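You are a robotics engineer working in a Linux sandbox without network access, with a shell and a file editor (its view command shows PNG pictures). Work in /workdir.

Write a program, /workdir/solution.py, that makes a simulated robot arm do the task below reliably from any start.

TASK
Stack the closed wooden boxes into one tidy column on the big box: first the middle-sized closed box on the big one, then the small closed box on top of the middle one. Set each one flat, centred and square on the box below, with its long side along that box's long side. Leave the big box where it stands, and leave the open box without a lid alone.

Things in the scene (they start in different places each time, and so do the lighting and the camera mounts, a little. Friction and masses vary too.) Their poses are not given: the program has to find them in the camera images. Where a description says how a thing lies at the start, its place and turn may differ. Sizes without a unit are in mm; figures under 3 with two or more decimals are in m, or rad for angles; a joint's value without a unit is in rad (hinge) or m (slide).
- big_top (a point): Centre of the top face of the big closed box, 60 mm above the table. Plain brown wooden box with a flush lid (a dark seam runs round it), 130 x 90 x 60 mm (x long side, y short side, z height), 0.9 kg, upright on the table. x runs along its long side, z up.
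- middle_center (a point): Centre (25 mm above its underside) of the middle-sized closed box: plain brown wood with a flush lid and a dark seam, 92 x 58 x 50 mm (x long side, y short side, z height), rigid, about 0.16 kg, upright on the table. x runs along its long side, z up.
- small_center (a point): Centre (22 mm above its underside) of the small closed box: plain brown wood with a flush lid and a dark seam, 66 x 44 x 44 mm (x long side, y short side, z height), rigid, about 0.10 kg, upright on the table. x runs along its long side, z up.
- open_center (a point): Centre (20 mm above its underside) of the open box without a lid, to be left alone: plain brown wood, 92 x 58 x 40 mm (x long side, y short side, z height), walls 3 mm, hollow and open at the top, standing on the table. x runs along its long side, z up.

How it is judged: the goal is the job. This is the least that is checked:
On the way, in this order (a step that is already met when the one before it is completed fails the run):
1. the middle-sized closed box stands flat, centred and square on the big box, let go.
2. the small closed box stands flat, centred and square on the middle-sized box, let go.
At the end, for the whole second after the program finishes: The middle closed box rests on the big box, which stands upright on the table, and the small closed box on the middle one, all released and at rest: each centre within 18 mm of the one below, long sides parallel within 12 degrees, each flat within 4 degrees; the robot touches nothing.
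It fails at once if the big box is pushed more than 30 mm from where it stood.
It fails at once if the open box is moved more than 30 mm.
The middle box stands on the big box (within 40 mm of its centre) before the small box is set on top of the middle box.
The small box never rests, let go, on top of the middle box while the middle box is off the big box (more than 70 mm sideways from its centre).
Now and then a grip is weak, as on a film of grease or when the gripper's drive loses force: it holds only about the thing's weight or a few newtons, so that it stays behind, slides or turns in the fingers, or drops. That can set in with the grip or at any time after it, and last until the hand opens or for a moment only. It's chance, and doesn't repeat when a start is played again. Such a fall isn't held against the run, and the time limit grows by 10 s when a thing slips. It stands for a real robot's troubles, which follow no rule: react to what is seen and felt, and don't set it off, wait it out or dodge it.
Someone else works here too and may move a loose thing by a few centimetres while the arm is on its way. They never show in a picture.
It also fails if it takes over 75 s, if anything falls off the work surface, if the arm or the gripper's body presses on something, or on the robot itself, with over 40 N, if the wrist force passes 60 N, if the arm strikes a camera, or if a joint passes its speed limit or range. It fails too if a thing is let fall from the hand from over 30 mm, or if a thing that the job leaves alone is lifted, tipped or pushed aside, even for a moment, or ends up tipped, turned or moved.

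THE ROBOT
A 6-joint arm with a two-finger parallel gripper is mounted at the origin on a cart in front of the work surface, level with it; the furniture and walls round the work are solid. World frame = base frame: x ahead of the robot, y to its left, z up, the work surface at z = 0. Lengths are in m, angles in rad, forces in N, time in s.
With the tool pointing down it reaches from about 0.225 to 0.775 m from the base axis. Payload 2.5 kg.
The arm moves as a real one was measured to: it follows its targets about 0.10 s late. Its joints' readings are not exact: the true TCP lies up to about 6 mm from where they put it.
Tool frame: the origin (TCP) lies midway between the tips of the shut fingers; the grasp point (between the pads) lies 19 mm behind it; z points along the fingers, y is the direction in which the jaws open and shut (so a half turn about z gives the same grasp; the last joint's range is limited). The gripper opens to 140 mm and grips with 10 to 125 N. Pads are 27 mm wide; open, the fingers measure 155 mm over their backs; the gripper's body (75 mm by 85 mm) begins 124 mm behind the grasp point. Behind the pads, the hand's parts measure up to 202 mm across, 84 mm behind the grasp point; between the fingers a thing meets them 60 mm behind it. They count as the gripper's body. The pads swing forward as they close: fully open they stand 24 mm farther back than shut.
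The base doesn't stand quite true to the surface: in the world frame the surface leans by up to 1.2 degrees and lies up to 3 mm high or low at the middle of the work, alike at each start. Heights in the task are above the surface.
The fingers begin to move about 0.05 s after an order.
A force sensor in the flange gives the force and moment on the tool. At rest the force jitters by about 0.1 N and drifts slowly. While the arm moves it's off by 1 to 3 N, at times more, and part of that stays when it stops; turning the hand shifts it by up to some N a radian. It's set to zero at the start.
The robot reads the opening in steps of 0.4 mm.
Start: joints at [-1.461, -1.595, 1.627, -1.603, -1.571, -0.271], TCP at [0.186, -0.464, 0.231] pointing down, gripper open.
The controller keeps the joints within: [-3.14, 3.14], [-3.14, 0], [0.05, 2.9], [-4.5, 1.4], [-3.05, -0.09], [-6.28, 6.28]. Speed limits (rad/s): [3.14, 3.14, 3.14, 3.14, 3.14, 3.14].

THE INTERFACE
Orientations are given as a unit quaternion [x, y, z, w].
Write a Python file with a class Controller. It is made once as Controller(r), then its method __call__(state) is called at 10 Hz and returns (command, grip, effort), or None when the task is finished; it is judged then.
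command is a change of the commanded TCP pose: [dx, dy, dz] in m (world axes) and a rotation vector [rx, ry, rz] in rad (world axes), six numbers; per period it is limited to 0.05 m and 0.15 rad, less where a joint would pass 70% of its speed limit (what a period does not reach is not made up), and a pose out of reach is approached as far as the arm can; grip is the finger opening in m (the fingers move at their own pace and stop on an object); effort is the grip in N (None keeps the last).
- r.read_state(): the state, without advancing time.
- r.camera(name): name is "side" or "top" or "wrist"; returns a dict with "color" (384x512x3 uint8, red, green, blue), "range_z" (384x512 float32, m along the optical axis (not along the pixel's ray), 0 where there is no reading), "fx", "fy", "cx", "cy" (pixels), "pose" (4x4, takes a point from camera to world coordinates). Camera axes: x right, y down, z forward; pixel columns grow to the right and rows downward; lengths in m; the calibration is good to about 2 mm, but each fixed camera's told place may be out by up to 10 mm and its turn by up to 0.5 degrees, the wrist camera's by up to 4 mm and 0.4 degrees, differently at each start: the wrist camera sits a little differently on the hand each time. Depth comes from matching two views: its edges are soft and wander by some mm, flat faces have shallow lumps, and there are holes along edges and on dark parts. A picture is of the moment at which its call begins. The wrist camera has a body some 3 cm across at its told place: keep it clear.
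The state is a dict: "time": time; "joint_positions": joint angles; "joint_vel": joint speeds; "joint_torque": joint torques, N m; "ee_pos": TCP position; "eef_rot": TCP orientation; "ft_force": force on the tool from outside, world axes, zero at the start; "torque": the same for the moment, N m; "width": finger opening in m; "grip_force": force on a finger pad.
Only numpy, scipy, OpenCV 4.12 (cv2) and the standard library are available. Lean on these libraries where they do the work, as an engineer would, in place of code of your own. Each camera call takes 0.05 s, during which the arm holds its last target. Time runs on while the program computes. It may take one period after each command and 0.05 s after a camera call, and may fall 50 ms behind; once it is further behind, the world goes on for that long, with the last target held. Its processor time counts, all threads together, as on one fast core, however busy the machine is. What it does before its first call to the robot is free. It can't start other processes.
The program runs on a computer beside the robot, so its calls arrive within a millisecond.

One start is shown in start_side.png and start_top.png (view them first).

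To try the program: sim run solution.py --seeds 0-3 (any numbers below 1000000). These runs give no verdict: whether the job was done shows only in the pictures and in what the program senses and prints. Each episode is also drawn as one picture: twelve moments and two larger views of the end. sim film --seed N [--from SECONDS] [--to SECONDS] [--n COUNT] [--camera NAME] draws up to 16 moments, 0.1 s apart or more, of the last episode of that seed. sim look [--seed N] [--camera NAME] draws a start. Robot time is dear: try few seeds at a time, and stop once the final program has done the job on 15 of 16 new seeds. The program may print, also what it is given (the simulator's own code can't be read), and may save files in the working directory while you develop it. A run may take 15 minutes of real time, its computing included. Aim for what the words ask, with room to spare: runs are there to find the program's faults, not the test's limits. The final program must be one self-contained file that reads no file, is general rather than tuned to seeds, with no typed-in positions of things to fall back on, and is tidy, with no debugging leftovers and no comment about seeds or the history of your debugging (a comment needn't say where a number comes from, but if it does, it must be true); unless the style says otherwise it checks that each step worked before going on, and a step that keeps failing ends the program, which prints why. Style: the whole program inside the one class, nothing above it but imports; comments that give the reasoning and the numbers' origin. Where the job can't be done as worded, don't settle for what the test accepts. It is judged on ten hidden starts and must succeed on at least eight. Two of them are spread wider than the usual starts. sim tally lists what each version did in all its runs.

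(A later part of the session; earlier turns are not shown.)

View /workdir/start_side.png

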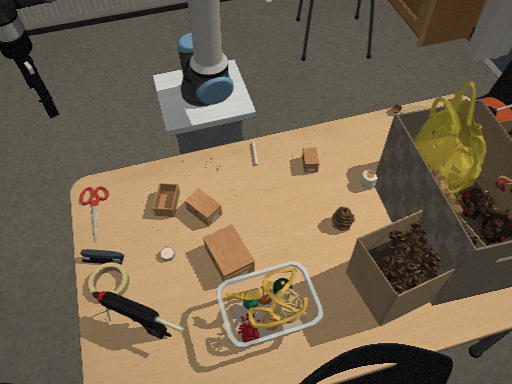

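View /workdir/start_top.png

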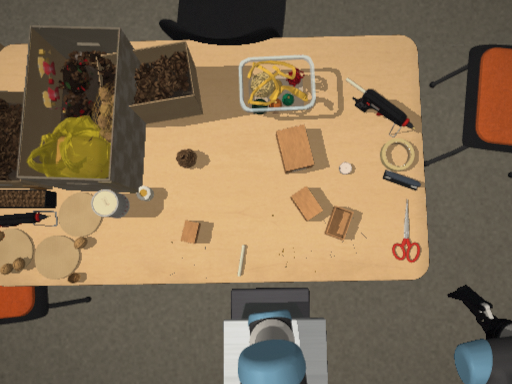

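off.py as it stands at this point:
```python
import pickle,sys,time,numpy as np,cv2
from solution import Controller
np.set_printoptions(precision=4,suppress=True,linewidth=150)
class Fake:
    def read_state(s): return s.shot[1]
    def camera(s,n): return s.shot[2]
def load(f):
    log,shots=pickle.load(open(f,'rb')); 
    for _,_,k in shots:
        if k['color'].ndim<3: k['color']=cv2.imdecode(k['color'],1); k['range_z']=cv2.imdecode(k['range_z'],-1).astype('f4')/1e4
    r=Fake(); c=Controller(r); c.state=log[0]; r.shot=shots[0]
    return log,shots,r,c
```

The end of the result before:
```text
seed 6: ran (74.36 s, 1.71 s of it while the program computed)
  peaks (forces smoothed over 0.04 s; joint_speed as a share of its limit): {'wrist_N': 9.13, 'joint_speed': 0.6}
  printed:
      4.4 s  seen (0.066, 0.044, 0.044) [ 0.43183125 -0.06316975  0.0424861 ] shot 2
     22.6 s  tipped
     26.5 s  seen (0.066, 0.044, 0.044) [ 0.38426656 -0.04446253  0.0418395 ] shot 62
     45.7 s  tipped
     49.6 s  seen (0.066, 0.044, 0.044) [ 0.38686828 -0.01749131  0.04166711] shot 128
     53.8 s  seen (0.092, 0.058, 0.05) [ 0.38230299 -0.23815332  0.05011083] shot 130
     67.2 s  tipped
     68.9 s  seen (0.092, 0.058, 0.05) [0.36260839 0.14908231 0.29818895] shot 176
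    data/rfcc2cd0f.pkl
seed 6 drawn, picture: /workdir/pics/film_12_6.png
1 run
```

```bash
cd /workdir; sim film --seed 6 --from 14 --to 26 --n 12 --camera side; cat > t4.py <<'E'
from off import *
log,shots,r,c=load('data/rfcc2cd0f.pkl')
ims=[cv2.resize(shots[i][2]['color'][40:300,90:420,::-1],None,fx=2,fy=2,interpolation=2) for i in (2,3,62,63,128,129,176,177,130)]
cv2.imwrite('m.png',np.vstack([np.hstack(ims[i:i+3]) for i in (0,3,6)]))
for s in log[::8]: print(round(s['time'],1),s['ee_pos'],s['joint_positions'].round(2),round(s['width'],3))
E
python3 t4.py
```

View /workdir/m.png

View /workdir/pics/film_12_6.png

```text
picture: /workdir/pics/part_1_6.png
Traceback (most recent call last):
  File "/workdir/t4.py", line 3, in <module>
    ims=[cv2.resize(shots[i][2]['color'][40:300,90:420,::-1],None,fx=2,fy=2,interpolation=2) for i in (2,3,62,63,128,129,176,177,130)]
                    ~~~~~^^^
IndexError: list index out of range
```

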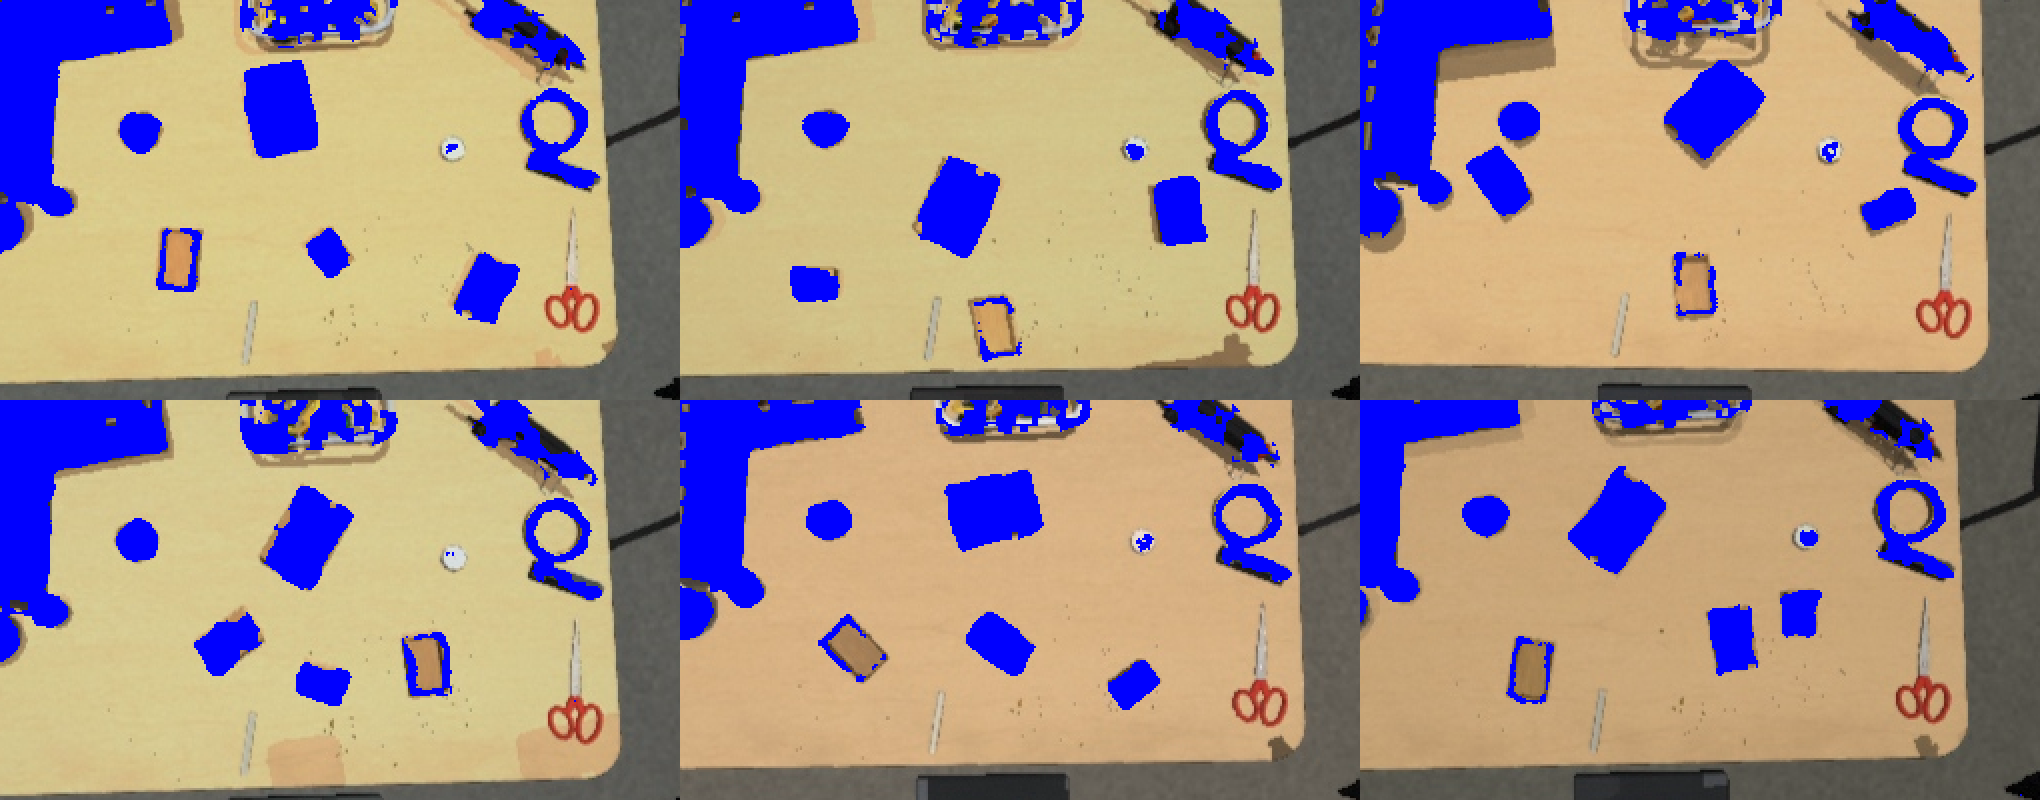

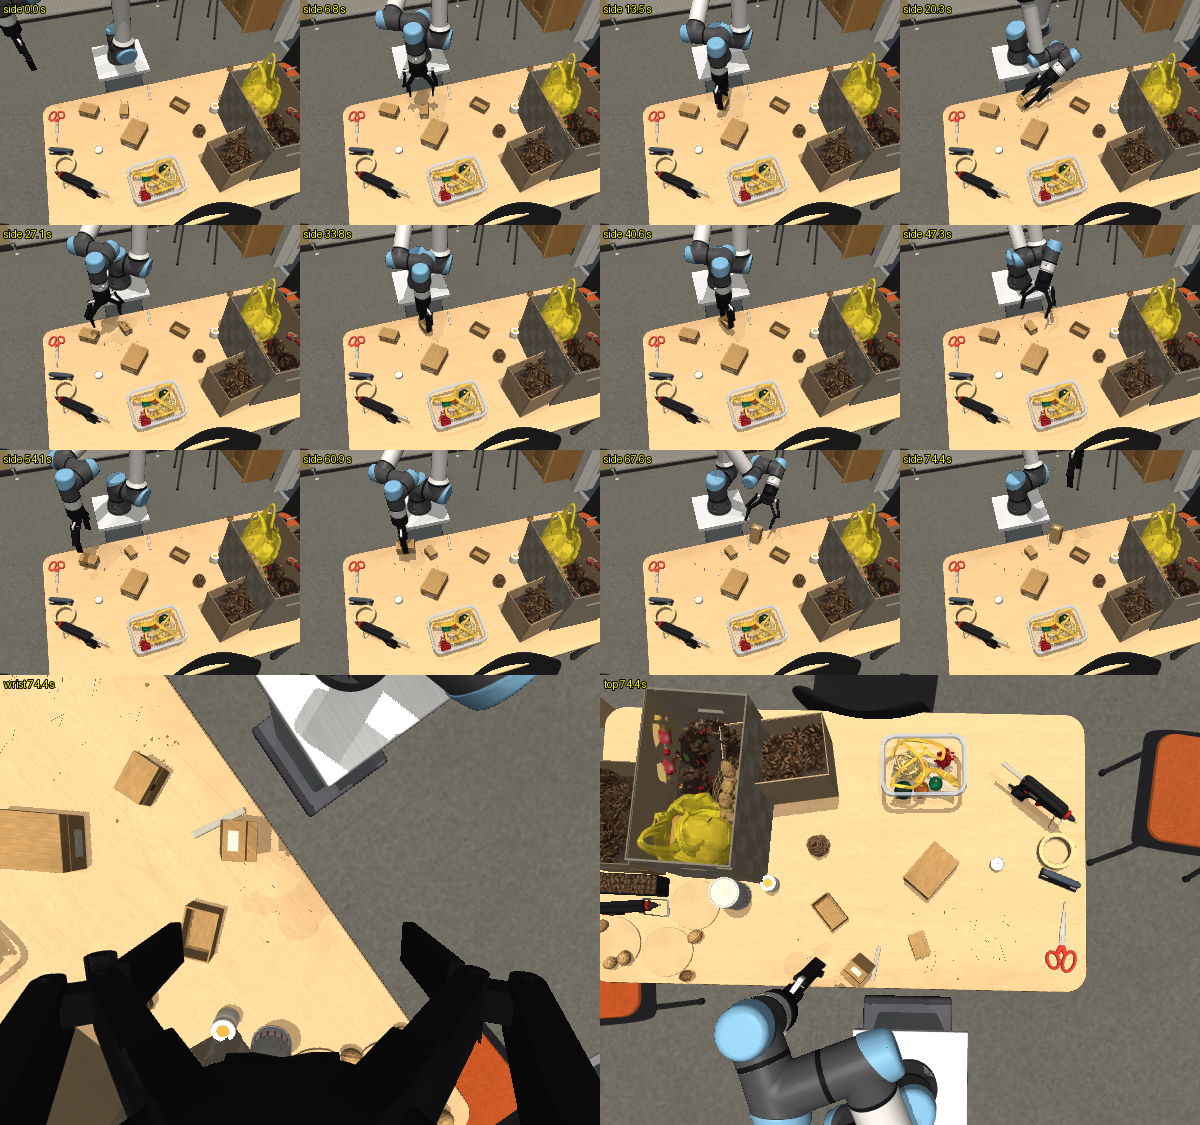

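```bash
cd /workdir; sed -i 's/176,177,130/176,175,130/; s/log\[::8\]/log[40:230:5]+log[-70::5]/; s/40:300,90:420/0:260,90:420/' t4.py; python3 t4.py
```

View /workdir/m.png

```text
4.8 [ 0.4231 -0.089   0.142 ] [-0.52 -1.73  1.98 -1.82 -1.57 -0.2 ] 0.14
5.3 [ 0.3756 -0.177   0.0904] [-0.77 -1.74  2.12 -1.96 -1.57 -0.53] 0.14
5.8 [ 0.3834 -0.1611  0.0971] [-0.73 -1.74  2.11 -1.94 -1.57 -0.49] 0.14
6.3 [ 0.4291 -0.0691  0.1399] [-0.47 -1.73  1.98 -1.83 -1.57 -0.24] 0.14
6.9 [ 0.4318 -0.0632  0.1425] [-0.46 -1.72  1.97 -1.82 -1.57 -0.28] 0.102
7.4 [ 0.4318 -0.0633  0.1425] [-0.46 -1.72  1.97 -1.82 -1.57 -0.68] 0.102
7.9 [ 0.4317 -0.0634  0.1425] [-0.46 -1.72  1.97 -1.82 -1.57 -1.25] 0.102
8.4 [ 0.4317 -0.0636  0.1425] [-0.46 -1.72  1.97 -1.82 -1.57 -1.7 ] 0.102
8.9 [ 0.432  -0.0638  0.1204] [-0.46 -1.7   2.01 -1.88 -1.57 -1.79] 0.102
9.4 [ 0.4316 -0.0636  0.0674] [-0.46 -1.65  2.11 -2.03 -1.57 -1.79] 0.102
10.1 [ 0.433  -0.0631  0.0344] [-0.45 -1.61  2.17 -2.14 -1.58 -1.79] 0.102
10.8 [ 0.4337 -0.0624  0.0062] [-0.45 -1.56  2.21 -2.23 -1.58 -1.79] 0.092
11.4 [ 0.4335 -0.0623  0.0134] [-0.45 -1.57  2.2  -2.2  -1.58 -1.79] 0.065
12.2 [ 0.4336 -0.0624  0.0576] [-0.45 -1.64  2.13 -2.07 -1.58 -1.79] 0.065
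12.9 [ 0.4324 -0.0624  0.0712] [-0.45 -1.66  2.11 -2.03 -1.58 -1.72] 0.065
13.7 [ 0.4263 -0.0621  0.0712] [-0.45 -1.67  2.12 -2.02 -1.58 -1.39] 0.065
14.4 [ 0.4171 -0.0616  0.0712] [-0.46 -1.69  2.14 -2.01 -1.58 -0.88] 0.065
15.2 [ 0.4065 -0.0611  0.0712] [-0.48 -1.72  2.16 -2.01 -1.57 -0.31] 0.065
15.9 [ 0.3965 -0.0606  0.0712] [-0.49 -1.75  2.19 -2.   -1.57  0.23] 0.065
16.7 [ 0.3893 -0.0602  0.0712] [-0.5  -1.77  2.2  -2.   -1.57  0.62] 0.065
17.4 [ 0.3867 -0.0601  0.0702] [-0.5  -1.78  2.21 -2.   -1.57  0.77] 0.065
18.2 [ 0.3865 -0.06    0.0312] [-0.5  -1.72  2.28 -2.13 -1.57  0.77] 0.065
18.7 [ 0.387  -0.0618  0.033 ] [-0.42 -1.75  2.33 -2.23 -1.67  0.85] 0.065
19.2 [ 0.3888 -0.0675  0.0411] [-0.02 -1.65  2.49 -2.63 -2.16  1.17] 0.065
19.7 [ 0.3903 -0.0719  0.0492] [ 0.25 -1.3   2.54 -2.91 -2.64  1.45] 0.065
20.2 [ 0.3908 -0.0723  0.0445] [ 0.28 -1.22  2.54 -2.96 -2.7   1.48] 0.065
20.7 [ 0.3906 -0.0724  0.0315] [ 0.28 -1.17  2.54 -3.02 -2.7   1.48] 0.065
21.2 [ 0.3906 -0.0724  0.0265] [ 0.28 -1.15  2.54 -3.04 -2.7   1.48] 0.065
21.7 [ 0.3906 -0.0724  0.0215] [ 0.28 -1.13  2.54 -3.06 -2.7   1.48] 0.065
22.2 [ 0.3901 -0.0711  0.0212] [ 0.28 -1.13  2.54 -3.04 -2.7   1.49] 0.102
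22.7 [ 0.3744 -0.0216  0.0474] [ 0.43 -1.32  2.46 -2.48 -2.69  1.83] 0.102
23.2 [ 0.3741 -0.0213  0.0682] [ 0.42 -1.4   2.47 -2.46 -2.68  1.77] 0.14
23.7 [ 0.3749 -0.0256  0.0754] [ 0.35 -1.52  2.6  -2.88 -2.55  1.31] 0.14
24.2 [ 0.3768 -0.0329  0.0883] [ 0.05 -1.88  2.73 -3.02 -2.14  0.67] 0.14
24.7 [ 0.3797 -0.0415  0.1048] [-0.47 -2.27  2.65 -2.51 -1.57 -0.01] 0.14
25.2 [ 0.382  -0.0499  0.1213] [-0.63 -2.15  2.4  -2.11 -1.42 -0.48] 0.14
25.7 [ 0.384  -0.0567  0.1343] [-0.58 -1.95  2.19 -1.9  -1.49 -0.72] 0.14
26.2 [ 0.3851 -0.0606  0.1416] [-0.51 -1.86  2.08 -1.8  -1.56 -0.82] 0.14
65.0 [0.3514 0.1094 0.0706] [ 0.78 -1.43  2.62 -2.89 -2.64  1.42] 0.057
65.5 [0.3521 0.1092 0.0668] [ 0.8  -1.35  2.62 -2.94 -2.7   1.46] 0.057
66.0 [0.352  0.1091 0.0539] [ 0.8  -1.29  2.63 -3.01 -2.7   1.46] 0.057
66.5 [0.3522 0.1091 0.0501] [ 0.8  -1.27  2.63 -3.03 -2.7   1.46] 0.057
67.0 [0.3362 0.1236 0.0595] [ 0.87 -1.37  2.59 -2.75 -2.7   1.62] 0.094
67.5 [0.3128 0.1432 0.0796] [ 0.93 -1.54  2.53 -2.4  -2.63  1.75] 0.14
68.0 [0.3247 0.1318 0.1081] [ 0.54 -1.94  2.44 -2.28 -2.15  1.2 ] 0.14
68.5 [0.3376 0.1197 0.141 ] [ 0.04 -1.98  2.18 -1.85 -1.65  0.76] 0.14
69.1 [0.3403 0.1172 0.1495] [-0.05 -1.94  2.11 -1.74 -1.57  0.67] 0.14
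69.6 [0.3406 0.1172 0.2268] [-0.05 -1.95  1.92 -1.54 -1.57  0.67] 0.14
70.1 [0.3406 0.1172 0.3186] [-0.05 -1.92  1.66 -1.31 -1.57  0.67] 0.14
70.6 [0.332 0.133 0.325] [-0.   -1.92  1.65 -1.3  -1.57  0.9 ] 0.14
71.1 [0.3082 0.178  0.3302] [ 0.14 -1.92  1.63 -1.28 -1.57  1.54] 0.14
71.6 [0.2831 0.2251 0.3357] [ 0.29 -1.9   1.61 -1.27 -1.57  2.22] 0.14
```

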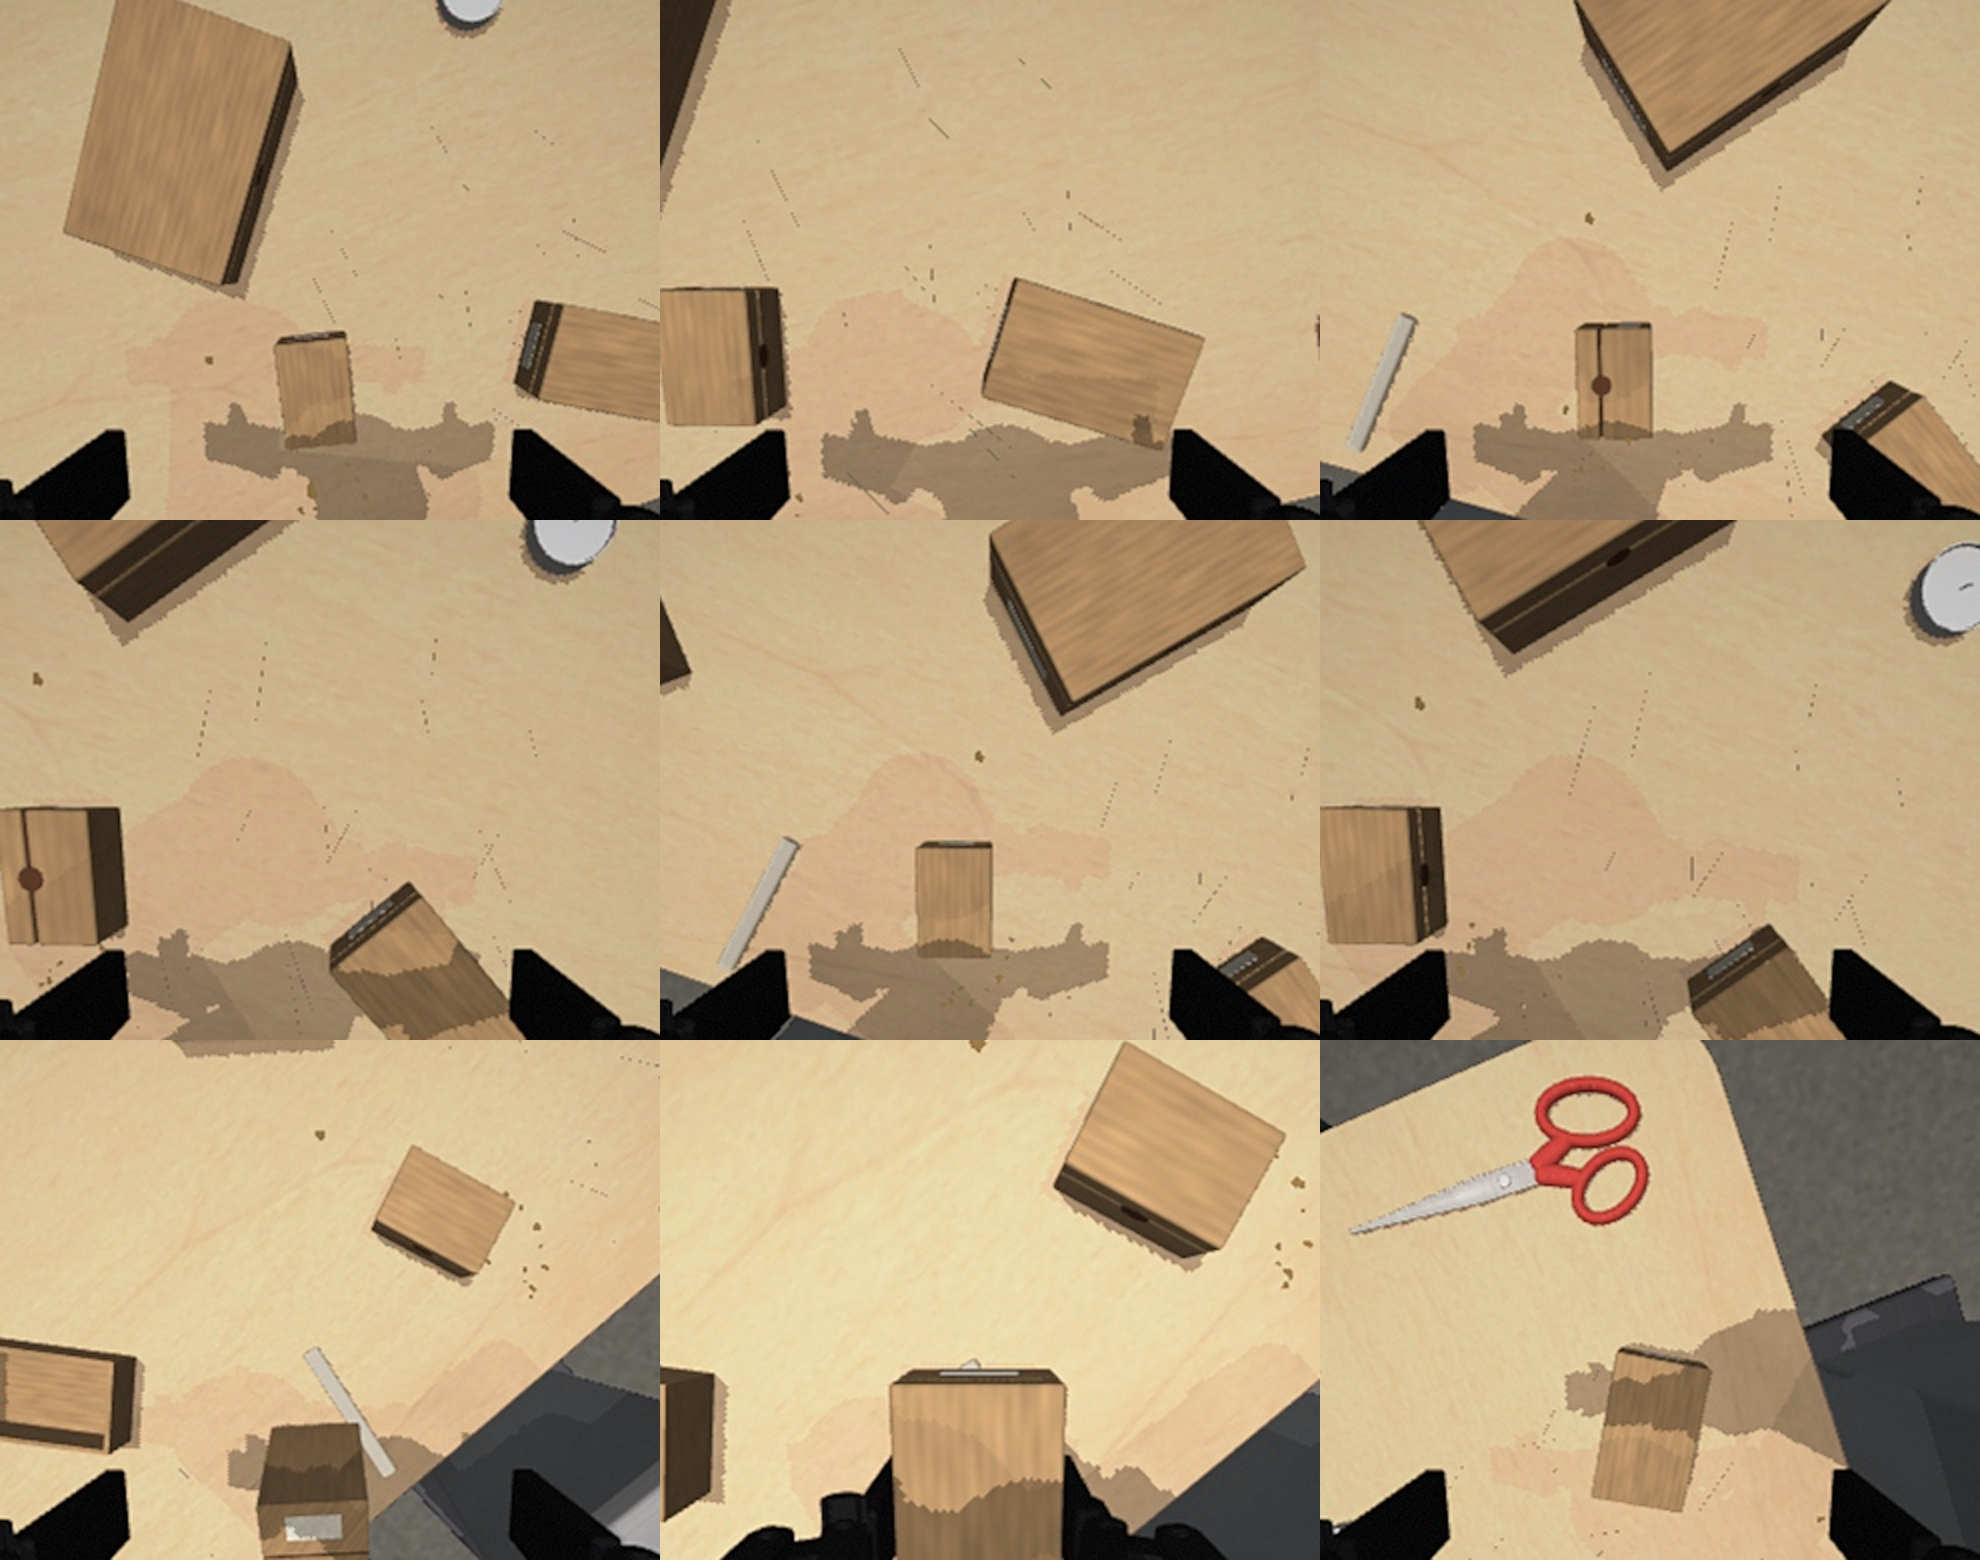

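```bash
cd /workdir; cat > t5.py <<'E'
from off import *
import glob
def rect(c,v,o,a,b):
    s,t=np.meshgrid(np.linspace(-.5,.5,100),np.linspace(-.1,1.1,60))
    P=o+s[...,None]*a+t[...,None]*b
    return cv2.remap(v.color,c.project(v,P).astype('f4'),None,cv2.INTER_LINEAR)
out=[]
for f in sorted(glob.glob('data/r*')):
    log,shots,r,c=load(f); g=c.survey(); n=0
    for i,sh in enumerate(shots[1:],1):
        if sh[1]['width']<.135: continue
        r.shot=sh; v=c.picture(); c.table=c.fit_table(v)
        for name in('small','middle'):
            S=c.SIZE[name]; F=c.find_face(v,S,c.shift(*v.hand[:2,3],.05),.25)
            if F is None: continue
            e=c.local(F,v.pose[:3,3])
            if abs(e[1])<.09: continue
            sg=np.sign(e[1]); im=rect(c,v,F[:3,3]+sg*S[1]/2*F[:3,1],F[:3,0]*S[0],-F[:3,2]*S[2])
            im=np.clip(im*(110/np.median(im)),0,255).astype('u1')
            im=cv2.resize(im[...,::-1],None,fx=3,fy=3).copy()
            for t in(0,.3,.7,1): y=int((t+.1)/1.2*180); im[y,:15]=(0,255,0)
            cv2.putText(im,f'{f[6:9]} {i} {name} {e[1]:.2f}',(20,175),0,.5,(255,255,0)); out.append(im)
while len(out)%5: out.append(out[0]*0)
cv2.imwrite('m.png',np.vstack([np.hstack(out[i:i+5]) for i in range(0,len(out),5)]))
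E
python3 t5.py
```

View /workdir/m.png

```text
/workdir/solution.py:220: RuntimeWarning: Degrees of freedom <= 0 for slice
  z, y, _ = np.linalg.eigh(np.cov(p.T))[1].T
numpy/lib/_function_base_impl.py:2914: RuntimeWarning: divide by zero encountered in divide
  c *= np.true_divide(1, fact)
numpy/lib/_function_base_impl.py:2914: RuntimeWarning: invalid value encountered in multiply
  c *= np.true_divide(1, fact)
Traceback (most recent call last):
  File "/workdir/t5.py", line 14, in <module>
    S=c.SIZE[name]; F=c.find_face(v,S,c.shift(*v.hand[:2,3],.05),.25)
                      ~~~~~~~~~~~^^^^^^^^^^^^^^^^^^^^^^^^^^^^^^^^^^^^
  File "/workdir/solution.py", line 290, in find_face
    for plane in self.flat_patches(view, guess[:3, 3], radius):
                 ~~~~~~~~~~~~~~~~~^^^^^^^^^^^^^^^^^^^^^^^^^^^^
  File "/workdir/solution.py", line 220, in flat_patches
    z, y, _ = np.linalg.eigh(np.cov(p.T))[1].T
              ~~~~~~~~~~~~~~^^^^^^^^^^^^^
numpy.linalg.LinAlgError: Eigenvalues did not converge
```

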